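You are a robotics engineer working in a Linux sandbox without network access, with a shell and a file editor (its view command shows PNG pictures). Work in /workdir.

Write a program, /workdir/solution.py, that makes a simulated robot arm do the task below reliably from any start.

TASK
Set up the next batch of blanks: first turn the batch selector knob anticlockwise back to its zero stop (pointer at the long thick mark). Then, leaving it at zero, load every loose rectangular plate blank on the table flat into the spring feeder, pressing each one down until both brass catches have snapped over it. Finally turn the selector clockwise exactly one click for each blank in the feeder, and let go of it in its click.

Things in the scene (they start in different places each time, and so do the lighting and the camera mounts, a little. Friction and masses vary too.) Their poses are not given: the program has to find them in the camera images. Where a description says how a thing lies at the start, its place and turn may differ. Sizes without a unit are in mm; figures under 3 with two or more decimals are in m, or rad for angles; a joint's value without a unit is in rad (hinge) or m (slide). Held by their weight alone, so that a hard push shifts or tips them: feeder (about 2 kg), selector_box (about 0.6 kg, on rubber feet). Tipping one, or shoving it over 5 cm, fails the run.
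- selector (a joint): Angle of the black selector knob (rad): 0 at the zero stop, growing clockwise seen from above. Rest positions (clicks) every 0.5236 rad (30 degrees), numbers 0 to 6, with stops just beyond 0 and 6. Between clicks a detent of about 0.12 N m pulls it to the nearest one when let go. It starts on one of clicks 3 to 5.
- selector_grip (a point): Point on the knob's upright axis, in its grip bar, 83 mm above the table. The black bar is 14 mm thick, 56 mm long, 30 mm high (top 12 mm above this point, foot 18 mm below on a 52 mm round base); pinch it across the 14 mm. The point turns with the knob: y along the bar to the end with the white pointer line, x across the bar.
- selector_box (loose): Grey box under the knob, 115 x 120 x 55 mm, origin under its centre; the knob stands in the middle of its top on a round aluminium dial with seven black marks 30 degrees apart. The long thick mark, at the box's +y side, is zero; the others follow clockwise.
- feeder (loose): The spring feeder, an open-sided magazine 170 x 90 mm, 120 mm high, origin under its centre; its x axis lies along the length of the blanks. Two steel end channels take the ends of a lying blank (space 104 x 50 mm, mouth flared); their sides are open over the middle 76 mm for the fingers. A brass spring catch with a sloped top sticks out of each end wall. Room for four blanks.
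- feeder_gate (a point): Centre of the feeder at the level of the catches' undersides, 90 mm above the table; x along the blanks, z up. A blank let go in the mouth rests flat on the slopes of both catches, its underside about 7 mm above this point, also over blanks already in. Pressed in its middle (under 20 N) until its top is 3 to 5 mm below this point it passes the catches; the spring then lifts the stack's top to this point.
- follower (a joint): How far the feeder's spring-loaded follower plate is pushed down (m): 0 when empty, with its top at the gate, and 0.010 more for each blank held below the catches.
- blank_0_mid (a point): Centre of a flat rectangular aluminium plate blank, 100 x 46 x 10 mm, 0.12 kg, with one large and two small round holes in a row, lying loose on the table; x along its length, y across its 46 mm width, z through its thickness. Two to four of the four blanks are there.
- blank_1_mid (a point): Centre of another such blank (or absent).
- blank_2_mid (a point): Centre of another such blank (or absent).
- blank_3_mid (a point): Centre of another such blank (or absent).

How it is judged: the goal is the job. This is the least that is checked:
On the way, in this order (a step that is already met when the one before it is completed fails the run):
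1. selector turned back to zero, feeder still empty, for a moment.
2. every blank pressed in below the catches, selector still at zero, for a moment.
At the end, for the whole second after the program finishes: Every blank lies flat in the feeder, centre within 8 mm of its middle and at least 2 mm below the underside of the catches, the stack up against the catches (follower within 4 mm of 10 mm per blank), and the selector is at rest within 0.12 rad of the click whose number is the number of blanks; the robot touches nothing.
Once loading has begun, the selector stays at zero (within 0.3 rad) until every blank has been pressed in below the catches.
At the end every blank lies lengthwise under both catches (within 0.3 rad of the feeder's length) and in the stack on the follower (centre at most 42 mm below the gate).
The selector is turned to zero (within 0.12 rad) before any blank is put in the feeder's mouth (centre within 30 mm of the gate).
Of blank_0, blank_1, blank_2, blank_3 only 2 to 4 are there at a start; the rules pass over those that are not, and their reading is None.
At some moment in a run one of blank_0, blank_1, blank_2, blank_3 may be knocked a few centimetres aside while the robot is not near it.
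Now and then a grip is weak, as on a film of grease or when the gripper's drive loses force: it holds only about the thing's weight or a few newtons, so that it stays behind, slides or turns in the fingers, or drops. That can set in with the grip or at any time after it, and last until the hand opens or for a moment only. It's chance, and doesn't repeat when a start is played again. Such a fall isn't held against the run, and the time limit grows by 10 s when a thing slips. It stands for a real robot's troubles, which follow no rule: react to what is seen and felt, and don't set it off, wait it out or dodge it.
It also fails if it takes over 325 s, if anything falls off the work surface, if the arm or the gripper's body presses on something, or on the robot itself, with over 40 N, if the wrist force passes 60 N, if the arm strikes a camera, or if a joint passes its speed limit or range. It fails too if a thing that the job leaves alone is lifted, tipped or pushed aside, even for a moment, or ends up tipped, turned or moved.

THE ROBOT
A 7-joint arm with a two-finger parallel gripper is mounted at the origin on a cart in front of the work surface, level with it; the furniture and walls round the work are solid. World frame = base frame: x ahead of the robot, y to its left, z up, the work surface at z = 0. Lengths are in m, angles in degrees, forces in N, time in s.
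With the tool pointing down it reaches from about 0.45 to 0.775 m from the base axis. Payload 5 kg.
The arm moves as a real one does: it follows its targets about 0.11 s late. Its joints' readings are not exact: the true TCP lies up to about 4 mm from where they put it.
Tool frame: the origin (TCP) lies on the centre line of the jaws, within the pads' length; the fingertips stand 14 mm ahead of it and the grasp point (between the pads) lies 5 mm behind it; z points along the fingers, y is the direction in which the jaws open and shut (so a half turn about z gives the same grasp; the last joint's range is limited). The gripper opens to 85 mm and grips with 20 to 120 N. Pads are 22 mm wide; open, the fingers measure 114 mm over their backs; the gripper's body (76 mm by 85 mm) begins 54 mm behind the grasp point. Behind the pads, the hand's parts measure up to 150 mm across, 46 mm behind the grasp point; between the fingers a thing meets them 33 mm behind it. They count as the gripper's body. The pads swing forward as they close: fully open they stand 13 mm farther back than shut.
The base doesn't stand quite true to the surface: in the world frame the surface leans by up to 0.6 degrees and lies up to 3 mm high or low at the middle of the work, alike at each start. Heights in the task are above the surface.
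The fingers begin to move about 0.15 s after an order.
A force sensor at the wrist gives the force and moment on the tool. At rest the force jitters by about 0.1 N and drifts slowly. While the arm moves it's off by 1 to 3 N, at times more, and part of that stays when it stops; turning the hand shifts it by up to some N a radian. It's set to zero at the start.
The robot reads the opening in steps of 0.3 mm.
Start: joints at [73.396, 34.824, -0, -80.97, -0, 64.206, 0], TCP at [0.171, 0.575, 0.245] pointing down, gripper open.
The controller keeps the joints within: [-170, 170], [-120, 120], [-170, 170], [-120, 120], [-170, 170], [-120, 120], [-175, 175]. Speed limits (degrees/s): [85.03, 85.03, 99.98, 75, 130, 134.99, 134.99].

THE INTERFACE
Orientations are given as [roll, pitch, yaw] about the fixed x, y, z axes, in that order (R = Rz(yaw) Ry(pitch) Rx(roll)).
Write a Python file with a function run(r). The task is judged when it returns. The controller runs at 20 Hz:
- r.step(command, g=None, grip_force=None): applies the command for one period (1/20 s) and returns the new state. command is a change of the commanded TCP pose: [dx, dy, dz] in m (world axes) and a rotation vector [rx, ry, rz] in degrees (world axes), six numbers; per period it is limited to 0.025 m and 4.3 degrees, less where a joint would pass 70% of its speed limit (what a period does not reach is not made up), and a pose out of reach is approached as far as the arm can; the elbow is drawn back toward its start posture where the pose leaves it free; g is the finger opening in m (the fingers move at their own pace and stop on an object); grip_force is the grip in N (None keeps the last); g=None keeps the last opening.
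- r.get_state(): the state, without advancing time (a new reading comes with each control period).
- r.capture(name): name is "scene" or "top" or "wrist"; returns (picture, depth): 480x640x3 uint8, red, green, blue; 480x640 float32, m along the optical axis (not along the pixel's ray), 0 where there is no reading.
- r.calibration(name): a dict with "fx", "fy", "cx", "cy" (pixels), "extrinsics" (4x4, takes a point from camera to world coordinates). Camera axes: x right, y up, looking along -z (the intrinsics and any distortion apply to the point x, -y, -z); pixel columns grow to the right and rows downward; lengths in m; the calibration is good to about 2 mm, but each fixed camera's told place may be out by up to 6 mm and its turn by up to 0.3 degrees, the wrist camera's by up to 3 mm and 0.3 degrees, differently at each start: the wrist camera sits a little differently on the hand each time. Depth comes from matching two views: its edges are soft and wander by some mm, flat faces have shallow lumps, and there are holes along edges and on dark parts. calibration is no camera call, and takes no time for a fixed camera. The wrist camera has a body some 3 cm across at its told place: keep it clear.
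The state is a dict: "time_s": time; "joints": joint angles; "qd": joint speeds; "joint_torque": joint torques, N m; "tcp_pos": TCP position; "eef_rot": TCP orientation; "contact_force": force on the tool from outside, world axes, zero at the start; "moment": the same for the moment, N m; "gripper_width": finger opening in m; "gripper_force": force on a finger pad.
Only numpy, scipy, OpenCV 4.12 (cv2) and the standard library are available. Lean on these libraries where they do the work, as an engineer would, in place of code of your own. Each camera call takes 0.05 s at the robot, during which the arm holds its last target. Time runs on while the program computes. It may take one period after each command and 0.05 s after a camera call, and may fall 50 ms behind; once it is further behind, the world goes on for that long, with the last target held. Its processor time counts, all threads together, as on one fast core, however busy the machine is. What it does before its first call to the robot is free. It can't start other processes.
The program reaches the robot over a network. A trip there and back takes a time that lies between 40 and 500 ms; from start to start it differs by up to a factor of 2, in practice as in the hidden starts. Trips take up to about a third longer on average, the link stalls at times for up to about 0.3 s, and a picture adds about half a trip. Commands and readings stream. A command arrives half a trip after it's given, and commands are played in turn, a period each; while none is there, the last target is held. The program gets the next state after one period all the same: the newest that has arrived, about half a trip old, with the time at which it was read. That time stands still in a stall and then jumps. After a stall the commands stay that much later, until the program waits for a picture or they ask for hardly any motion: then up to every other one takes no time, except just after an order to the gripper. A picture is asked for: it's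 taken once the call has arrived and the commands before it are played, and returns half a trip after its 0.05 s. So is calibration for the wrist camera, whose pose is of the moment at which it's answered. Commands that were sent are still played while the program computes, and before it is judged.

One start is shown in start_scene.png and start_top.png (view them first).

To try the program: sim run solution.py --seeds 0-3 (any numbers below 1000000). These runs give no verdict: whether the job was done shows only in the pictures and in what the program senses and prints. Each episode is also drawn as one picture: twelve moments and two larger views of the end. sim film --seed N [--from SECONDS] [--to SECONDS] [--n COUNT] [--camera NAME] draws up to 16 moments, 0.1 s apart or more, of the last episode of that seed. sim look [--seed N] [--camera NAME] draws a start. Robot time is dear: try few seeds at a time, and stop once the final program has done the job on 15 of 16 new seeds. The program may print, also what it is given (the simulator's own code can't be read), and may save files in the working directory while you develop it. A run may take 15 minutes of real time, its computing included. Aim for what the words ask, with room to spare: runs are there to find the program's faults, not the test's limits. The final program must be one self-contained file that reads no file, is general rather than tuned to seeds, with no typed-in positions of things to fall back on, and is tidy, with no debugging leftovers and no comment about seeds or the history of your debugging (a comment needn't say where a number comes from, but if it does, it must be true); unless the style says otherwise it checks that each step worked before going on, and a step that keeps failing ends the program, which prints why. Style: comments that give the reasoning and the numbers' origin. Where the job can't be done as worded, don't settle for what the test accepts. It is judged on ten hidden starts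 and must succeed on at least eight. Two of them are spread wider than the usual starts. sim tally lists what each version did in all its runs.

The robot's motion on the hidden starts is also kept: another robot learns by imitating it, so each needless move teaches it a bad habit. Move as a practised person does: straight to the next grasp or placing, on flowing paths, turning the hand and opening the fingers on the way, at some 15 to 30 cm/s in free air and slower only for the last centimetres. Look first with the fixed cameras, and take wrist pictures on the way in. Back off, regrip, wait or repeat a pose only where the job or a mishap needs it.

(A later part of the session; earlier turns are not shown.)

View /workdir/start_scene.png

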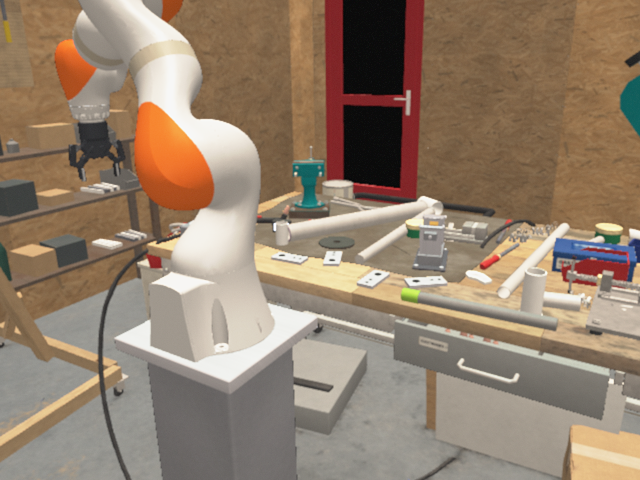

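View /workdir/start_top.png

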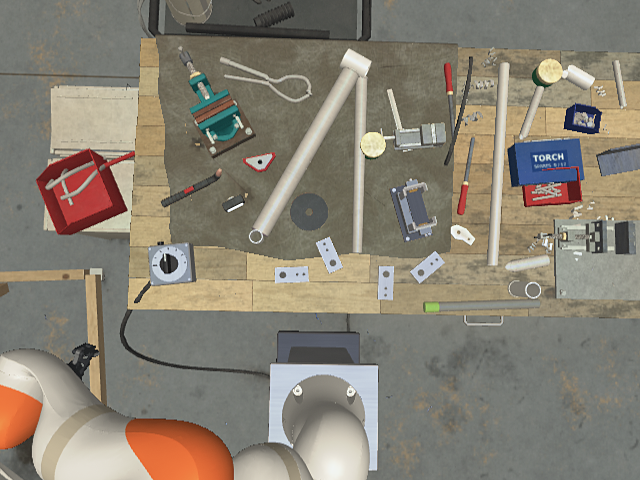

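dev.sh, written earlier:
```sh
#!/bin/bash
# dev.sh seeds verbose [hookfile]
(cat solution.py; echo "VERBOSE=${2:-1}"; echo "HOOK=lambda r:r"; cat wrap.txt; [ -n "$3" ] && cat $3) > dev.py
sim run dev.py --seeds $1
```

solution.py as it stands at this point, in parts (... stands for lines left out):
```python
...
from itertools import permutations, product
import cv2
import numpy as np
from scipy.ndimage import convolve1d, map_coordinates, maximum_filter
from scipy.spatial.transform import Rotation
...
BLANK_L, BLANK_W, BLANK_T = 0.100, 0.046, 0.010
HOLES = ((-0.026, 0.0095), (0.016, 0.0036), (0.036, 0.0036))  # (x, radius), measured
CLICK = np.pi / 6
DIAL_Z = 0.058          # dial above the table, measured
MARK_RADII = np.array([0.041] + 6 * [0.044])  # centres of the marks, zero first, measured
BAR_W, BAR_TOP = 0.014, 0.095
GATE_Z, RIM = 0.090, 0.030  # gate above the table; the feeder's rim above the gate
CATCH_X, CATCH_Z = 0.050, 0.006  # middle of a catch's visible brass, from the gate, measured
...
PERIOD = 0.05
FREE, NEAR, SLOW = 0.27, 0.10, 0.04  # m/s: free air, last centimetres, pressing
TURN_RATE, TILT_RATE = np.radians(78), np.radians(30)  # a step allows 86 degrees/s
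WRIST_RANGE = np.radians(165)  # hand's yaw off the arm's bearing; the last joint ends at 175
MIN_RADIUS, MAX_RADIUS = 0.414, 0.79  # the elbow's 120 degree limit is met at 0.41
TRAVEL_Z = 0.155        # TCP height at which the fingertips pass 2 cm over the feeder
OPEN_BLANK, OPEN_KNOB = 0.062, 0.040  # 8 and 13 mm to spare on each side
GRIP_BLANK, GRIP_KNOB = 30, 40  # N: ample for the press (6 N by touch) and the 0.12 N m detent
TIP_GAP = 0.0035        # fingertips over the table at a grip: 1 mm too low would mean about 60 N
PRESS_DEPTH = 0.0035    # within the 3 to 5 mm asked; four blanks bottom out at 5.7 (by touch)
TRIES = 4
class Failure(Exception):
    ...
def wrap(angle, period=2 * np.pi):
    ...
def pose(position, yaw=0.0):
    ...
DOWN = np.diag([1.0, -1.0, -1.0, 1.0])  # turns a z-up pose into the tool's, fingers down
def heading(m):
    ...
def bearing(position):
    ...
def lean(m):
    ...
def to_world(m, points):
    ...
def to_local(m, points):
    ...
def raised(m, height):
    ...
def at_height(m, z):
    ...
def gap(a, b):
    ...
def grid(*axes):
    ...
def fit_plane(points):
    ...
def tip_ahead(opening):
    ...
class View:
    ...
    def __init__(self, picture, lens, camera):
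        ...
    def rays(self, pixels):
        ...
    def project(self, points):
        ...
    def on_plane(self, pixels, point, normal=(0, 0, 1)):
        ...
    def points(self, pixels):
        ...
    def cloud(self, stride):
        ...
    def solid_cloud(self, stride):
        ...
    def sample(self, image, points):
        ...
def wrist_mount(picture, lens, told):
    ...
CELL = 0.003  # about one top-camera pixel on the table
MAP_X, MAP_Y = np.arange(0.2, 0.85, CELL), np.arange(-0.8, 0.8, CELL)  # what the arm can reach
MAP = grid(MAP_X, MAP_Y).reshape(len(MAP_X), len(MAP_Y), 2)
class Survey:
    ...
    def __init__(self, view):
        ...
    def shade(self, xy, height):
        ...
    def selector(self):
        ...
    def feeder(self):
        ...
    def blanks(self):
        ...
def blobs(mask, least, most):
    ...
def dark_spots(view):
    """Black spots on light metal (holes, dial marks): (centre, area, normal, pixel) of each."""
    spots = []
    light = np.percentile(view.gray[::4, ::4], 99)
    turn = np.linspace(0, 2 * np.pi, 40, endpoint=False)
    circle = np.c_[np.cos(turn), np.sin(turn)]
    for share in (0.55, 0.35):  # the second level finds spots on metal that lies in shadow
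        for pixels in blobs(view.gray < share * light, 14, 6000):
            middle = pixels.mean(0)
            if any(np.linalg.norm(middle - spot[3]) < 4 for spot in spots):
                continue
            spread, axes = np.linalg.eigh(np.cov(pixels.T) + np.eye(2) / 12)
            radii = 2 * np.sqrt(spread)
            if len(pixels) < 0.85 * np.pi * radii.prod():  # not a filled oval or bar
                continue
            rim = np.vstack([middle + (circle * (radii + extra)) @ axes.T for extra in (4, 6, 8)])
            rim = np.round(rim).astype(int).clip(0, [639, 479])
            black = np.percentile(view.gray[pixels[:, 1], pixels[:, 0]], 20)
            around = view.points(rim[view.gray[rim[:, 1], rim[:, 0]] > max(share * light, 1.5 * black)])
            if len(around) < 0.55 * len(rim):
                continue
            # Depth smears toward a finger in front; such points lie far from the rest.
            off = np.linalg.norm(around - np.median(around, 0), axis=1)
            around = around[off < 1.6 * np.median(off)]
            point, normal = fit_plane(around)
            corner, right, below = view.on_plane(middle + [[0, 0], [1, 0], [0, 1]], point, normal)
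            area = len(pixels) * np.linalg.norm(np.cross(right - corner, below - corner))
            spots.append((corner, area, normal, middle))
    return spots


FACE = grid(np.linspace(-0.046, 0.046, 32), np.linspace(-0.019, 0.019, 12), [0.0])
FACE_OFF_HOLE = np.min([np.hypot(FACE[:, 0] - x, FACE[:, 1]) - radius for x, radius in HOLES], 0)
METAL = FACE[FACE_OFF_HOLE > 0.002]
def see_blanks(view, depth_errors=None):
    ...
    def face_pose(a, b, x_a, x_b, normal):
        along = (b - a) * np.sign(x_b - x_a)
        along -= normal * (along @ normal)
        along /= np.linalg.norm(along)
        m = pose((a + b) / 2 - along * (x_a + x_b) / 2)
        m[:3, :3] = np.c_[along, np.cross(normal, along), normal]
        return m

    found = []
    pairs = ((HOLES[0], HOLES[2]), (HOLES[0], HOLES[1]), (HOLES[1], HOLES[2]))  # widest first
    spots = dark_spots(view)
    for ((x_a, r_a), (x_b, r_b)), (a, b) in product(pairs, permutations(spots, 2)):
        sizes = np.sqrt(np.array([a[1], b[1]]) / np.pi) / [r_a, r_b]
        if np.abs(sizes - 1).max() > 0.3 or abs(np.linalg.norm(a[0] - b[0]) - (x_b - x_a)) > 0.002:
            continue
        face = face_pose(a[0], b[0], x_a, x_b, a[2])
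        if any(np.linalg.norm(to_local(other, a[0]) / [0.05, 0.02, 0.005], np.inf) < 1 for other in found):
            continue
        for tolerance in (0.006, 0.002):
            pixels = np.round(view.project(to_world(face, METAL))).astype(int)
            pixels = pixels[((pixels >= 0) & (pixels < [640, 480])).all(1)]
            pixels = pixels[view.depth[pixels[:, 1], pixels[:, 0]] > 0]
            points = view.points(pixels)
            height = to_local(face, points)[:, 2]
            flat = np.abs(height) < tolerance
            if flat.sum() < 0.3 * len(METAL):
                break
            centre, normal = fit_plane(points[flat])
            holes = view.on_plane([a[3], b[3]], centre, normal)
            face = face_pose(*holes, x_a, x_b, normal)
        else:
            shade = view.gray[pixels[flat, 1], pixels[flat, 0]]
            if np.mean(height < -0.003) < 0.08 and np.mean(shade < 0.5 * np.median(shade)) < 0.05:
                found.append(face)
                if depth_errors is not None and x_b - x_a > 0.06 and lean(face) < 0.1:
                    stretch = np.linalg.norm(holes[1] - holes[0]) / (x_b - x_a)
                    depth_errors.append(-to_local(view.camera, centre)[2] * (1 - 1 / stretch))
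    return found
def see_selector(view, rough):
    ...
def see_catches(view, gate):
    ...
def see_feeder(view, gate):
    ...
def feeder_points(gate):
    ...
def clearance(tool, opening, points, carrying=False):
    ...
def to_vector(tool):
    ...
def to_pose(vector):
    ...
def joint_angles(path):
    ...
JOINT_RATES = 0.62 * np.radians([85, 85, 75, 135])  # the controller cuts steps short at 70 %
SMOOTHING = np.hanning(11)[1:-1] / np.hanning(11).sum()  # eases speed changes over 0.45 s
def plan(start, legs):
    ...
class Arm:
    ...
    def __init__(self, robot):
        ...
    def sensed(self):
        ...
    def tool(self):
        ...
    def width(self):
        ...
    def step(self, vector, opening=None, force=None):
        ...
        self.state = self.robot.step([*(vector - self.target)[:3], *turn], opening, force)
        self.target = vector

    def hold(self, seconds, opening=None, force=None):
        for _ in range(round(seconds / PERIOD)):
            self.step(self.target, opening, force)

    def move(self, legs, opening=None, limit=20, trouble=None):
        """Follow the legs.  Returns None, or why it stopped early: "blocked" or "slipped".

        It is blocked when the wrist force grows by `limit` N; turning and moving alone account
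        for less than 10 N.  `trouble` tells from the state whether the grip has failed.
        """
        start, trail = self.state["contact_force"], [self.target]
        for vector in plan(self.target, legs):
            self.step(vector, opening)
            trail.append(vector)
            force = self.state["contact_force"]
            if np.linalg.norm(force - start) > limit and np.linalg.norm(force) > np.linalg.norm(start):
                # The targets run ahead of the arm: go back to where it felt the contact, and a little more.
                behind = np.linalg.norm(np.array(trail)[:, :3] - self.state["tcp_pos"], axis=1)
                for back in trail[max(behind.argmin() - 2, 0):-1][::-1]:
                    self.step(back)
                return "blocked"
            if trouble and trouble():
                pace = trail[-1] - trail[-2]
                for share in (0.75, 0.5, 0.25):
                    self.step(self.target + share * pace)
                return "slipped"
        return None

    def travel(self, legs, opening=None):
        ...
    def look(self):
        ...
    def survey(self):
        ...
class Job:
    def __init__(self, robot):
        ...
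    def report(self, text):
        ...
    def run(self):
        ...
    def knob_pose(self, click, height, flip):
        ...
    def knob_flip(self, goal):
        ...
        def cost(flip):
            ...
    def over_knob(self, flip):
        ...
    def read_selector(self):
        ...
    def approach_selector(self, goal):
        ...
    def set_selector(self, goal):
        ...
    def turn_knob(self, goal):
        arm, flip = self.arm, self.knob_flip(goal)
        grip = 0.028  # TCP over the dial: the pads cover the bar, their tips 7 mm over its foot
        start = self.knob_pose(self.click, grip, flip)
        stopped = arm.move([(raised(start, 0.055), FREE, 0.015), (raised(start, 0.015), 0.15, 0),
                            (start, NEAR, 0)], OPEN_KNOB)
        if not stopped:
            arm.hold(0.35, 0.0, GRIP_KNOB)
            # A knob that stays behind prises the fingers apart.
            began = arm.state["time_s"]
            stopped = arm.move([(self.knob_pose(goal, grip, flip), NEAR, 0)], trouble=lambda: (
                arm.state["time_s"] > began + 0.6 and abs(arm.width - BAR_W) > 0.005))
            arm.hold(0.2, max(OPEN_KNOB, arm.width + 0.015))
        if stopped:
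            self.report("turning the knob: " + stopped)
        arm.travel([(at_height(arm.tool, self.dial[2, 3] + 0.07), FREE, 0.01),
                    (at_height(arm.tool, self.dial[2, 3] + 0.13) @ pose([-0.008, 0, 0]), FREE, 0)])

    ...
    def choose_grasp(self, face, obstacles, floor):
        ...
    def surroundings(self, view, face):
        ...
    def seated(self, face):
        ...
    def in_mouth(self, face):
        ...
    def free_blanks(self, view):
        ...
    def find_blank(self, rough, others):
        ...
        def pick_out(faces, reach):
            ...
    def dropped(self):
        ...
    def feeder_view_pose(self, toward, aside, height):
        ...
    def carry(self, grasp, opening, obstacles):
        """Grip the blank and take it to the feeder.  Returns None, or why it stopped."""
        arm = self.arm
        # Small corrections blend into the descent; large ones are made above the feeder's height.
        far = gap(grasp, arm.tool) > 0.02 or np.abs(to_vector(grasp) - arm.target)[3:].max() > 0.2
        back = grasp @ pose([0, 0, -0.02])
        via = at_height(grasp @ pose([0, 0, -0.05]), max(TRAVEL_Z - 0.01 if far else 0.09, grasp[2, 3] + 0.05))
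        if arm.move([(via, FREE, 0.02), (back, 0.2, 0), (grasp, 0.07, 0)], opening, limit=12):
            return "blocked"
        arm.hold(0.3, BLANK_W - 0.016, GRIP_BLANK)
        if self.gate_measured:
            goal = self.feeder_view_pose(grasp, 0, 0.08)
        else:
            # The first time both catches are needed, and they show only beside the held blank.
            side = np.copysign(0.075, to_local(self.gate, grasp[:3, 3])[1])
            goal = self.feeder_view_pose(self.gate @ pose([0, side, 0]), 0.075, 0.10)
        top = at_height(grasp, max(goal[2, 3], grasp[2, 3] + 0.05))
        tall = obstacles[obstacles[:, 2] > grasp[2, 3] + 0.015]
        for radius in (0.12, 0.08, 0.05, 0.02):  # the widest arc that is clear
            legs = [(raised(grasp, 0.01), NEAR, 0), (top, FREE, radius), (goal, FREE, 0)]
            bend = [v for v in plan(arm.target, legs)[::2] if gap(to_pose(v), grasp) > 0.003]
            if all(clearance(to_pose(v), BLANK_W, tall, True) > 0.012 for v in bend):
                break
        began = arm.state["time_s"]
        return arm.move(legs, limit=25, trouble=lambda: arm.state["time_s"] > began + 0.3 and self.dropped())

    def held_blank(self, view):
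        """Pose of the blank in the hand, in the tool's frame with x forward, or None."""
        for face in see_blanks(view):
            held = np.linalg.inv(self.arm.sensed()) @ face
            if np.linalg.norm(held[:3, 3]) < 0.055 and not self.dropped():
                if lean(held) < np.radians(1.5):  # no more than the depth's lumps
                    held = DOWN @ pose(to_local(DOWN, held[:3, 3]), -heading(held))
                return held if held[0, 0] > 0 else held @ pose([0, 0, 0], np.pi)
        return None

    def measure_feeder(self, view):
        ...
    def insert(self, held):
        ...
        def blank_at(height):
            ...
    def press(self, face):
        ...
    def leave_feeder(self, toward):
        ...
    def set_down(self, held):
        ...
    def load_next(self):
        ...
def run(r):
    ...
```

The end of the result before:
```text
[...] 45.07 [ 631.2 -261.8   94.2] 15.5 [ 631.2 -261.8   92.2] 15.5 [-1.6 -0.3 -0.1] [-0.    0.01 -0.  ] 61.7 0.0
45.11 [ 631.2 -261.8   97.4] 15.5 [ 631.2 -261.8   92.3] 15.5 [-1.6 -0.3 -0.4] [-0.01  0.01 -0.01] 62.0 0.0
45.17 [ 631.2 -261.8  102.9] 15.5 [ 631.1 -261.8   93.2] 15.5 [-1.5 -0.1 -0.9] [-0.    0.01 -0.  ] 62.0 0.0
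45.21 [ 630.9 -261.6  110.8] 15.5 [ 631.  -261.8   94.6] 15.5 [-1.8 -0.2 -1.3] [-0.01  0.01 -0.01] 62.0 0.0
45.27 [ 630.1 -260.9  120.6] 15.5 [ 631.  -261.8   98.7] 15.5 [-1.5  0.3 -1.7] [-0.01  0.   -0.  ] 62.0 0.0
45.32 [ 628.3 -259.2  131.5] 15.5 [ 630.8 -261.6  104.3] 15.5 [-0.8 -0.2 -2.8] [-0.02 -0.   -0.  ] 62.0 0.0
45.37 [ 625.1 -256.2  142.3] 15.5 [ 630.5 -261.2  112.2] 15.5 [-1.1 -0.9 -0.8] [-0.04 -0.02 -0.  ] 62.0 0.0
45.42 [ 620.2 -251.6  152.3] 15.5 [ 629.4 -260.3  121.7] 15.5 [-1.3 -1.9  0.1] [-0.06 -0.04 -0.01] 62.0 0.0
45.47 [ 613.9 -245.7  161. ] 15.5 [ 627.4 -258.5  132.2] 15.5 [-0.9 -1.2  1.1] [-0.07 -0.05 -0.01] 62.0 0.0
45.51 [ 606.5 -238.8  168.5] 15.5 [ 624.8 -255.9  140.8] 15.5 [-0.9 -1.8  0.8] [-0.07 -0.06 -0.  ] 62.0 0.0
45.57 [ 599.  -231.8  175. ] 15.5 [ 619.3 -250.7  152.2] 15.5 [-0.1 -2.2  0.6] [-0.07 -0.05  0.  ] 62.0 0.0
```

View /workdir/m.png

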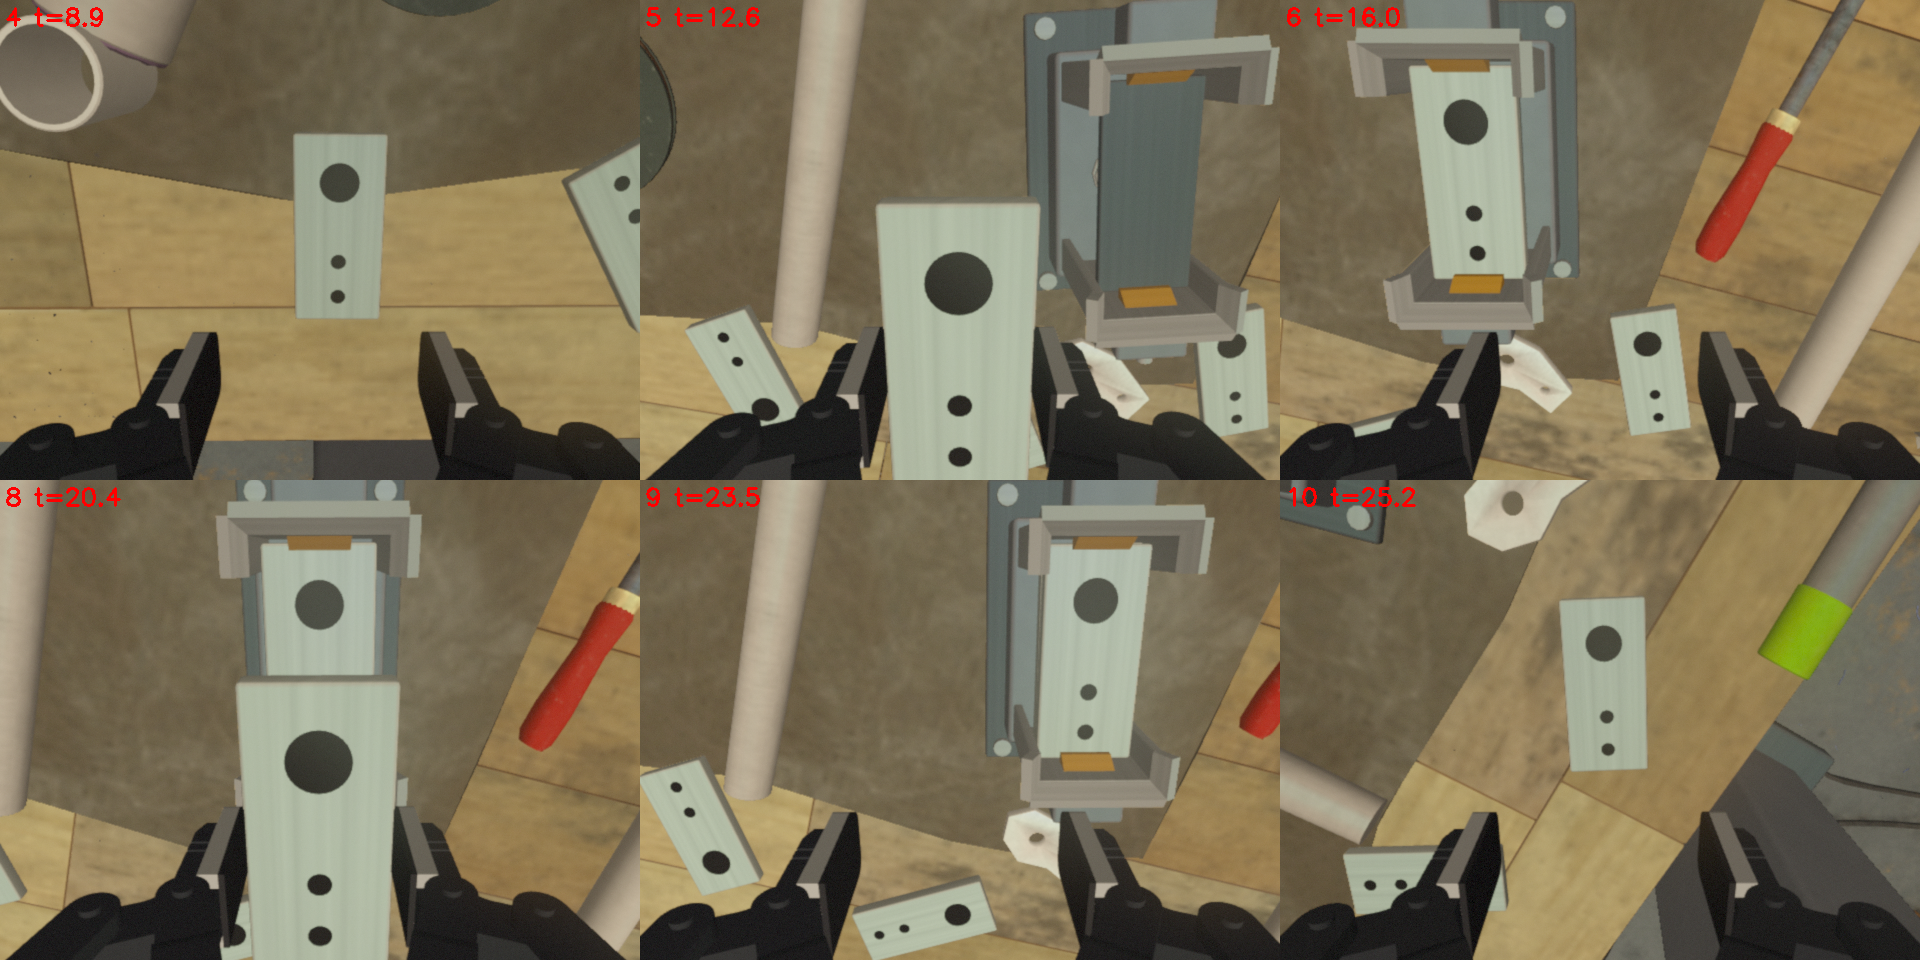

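```bash
cd /workdir; cat > ed.py <<'E'
s=open('solution.py').read()
def rep(a,b):
    global s
    assert s.count(a)==1,(s.count(a),a)
    s=s.replace(a,b)
def between(a,b,new):
    global s
    i=s.index(a);j=s.index(b,i);s=s[:i]+new+s[j:]
def save(): open('solution.py','w').write(s)
E
python3 - <<'E'
from ed import *
rep("for share in (0.55, 0.35):  # the second level finds spots on metal that lies in shadow","for share in (0.55, 0.72, 0.35):  # the further levels are for glare and for shadow")
rep("max(share * light, 1.5 * black)","max(share * light, 1.3 * black)")
rep("def move(self, legs, opening=None, limit=20, trouble=None):","def move(self, legs, opening=None, limit=20, trouble=None, grace=0.0):")
rep("""whether the grip has failed.
        \"\"\"
        start, trail = self.state["contact_force"], [self.target]
""","""whether the grip has failed.  Neither is
        heeded for `grace` seconds, while the readings still show the fingers closing.
        \"\"\"
        start, trail = self.state["contact_force"], [self.target]
        heed_from = self.state["time_s"] + grace
""")
rep("""            force = self.state["contact_force"]
""","""            if self.state["time_s"] < heed_from:
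                continue
            force = self.state["contact_force"]
""")
between("""            began = arm.state["time_s"]
            stopped""","            arm.hold(0.2, max(OPEN_KNOB","""            stopped = arm.move([(self.knob_pose(goal, grip, flip), NEAR, 0)], limit=25, grace=0.5,
                               trouble=lambda: abs(arm.width - BAR_W) > 0.005)
""")
between("""        began = arm.state["time_s"]
        return""","\n    def held_blank","""        return arm.move(legs, limit=25, trouble=self.dropped, grace=0.5)
""")
rep("arm.hold(0.3, BLANK_W - 0.016, GRIP_BLANK)","arm.hold(0.25, BLANK_W - 0.016, GRIP_BLANK)")
rep("""                    depth_errors.append(-to_local(view.camera, centre)[2] * (1 - 1 / stretch))
""","""                    if abs(stretch - 1) < 0.012:  # more means that a hole is partly hidden
                        depth_errors.append(-to_local(view.camera, centre)[2] * (1 - 1 / stretch))
""")
save()
E
./dev.sh 4-11 0 | grep -v drawn
```

```text
seed 4: ran (42.68 s, 0.61 s of it while the program computed)
  peaks (forces smoothed over 0.04 s; joint_speed as a share of its limit): {'wrist_N': 13.53, 'joint_speed': 0.62}
  printed:
      8.4 s  selector at click 0
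     17.7 s  blank 1 is under the catches
     25.2 s  blank 2 is under the catches
     33.7 s  blank 3 is under the catches
     41.3 s  selector at click 3
     41.3 s  done: 3 blanks loaded, selector at click 3
    tag 414990 
seed 5: ran (51.15 s, 0.75 s of it while the program computed)
  peaks (forces smoothed over 0.04 s; joint_speed as a share of its limit): {'wrist_N': 13.54, 'joint_speed': 0.62}
  printed:
      6.9 s  selector at click 0
     16.3 s  blank 1 is under the catches
     23.9 s  blank 2 is under the catches
     32.5 s  blank 3 is under the catches
     41.9 s  blank 4 is under the catches
     49.7 s  selector at click 4
     49.7 s  done: 4 blanks loaded, selector at click 4
    tag 772032 
seed 6: ran (35.31 s, 0.52 s of it while the program computed)
  peaks (forces smoothed over 0.04 s; joint_speed as a share of its limit): {'wrist_N': 12.65, 'joint_speed': 0.57}
  printed:
      8.3 s  selector at click 0
     18.5 s  blank 1 is under the catches
     27.1 s  blank 2 is under the catches
     33.9 s  selector at click 2
     33.9 s  done: 2 blanks loaded, selector at click 2
    tag 559302 
seed 7: ran (20.82 s, 0.38 s of it while the program computed)
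  peaks (forces smoothed over 0.04 s; joint_speed as a share of its limit): {'wrist_N': 11.9, 'joint_speed': 0.53}
  printed:
      7.5 s  selector at click 0
     16.6 s  the blank rests in the mouth: pressing it
    Stopped: no room for the fingers round the blank at [ 0.64 -0.27  0.08]
    tag 298316 
seed 8: ran (40.33 s, 0.61 s of it while the program computed)
  peaks (forces smoothed over 0.04 s; joint_speed as a share of its limit): {'wrist_N': 14.4, 'joint_speed': 0.51}
  printed:
      6.9 s  selector at click 0
     16.0 s  blank 1 is under the catches
     24.0 s  blank 2 is under the catches
     32.0 s  blank 3 is under the catches
     38.9 s  selector at click 3
     38.9 s  done: 3 blanks loaded, selector at click 3
    tag 791356 
seed 9: ran (48.67 s, 0.55 s of it while the program computed)
  peaks (forces smoothed over 0.04 s; joint_speed as a share of its limit): {'wrist_N': 16.11, 'joint_speed': 0.61}
  printed:
      6.5 s  selector at click 0
     15.4 s  blank 1 is under the catches
     22.9 s  blank 2 is under the catches
     31.0 s  blank 3 is under the catches
     39.4 s  blank 4 is under the catches
     47.3 s  selector at click 4
     47.3 s  done: 4 blanks loaded, selector at click 4
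    tag 453792 
seed 10: ran (42.1 s, 0.59 s of it while the program computed)
  peaks (forces smoothed over 0.04 s; joint_speed as a share of its limit): {'wrist_N': 12.84, 'joint_speed': 0.56}
  printed:
      7.4 s  selector at click 0
     16.8 s  blank 1 is under the catches
     24.6 s  blank 2 is under the catches
     33.5 s  blank 3 is under the catches
     40.8 s  selector at click 3
     40.8 s  done: 3 blanks loaded, selector at click 3
    tag 168257 
seed 11: ran (51.86 s, 0.76 s of it while the program computed)
  peaks (forces smoothed over 0.04 s; joint_speed as a share of its limit): {'wrist_N': 16.8, 'joint_speed': 0.62}
  printed:
      8.1 s  selector at click 0
     17.2 s  blank 1 is under the catches
     26.0 s  blank 2 is under the catches
     34.3 s  blank 3 is under the catches
     42.7 s  blank 4 is under the catches
     50.5 s  selector at click 4
     50.5 s  done: 4 blanks loaded, selector at click 4
    tag 980125 
8 run
```

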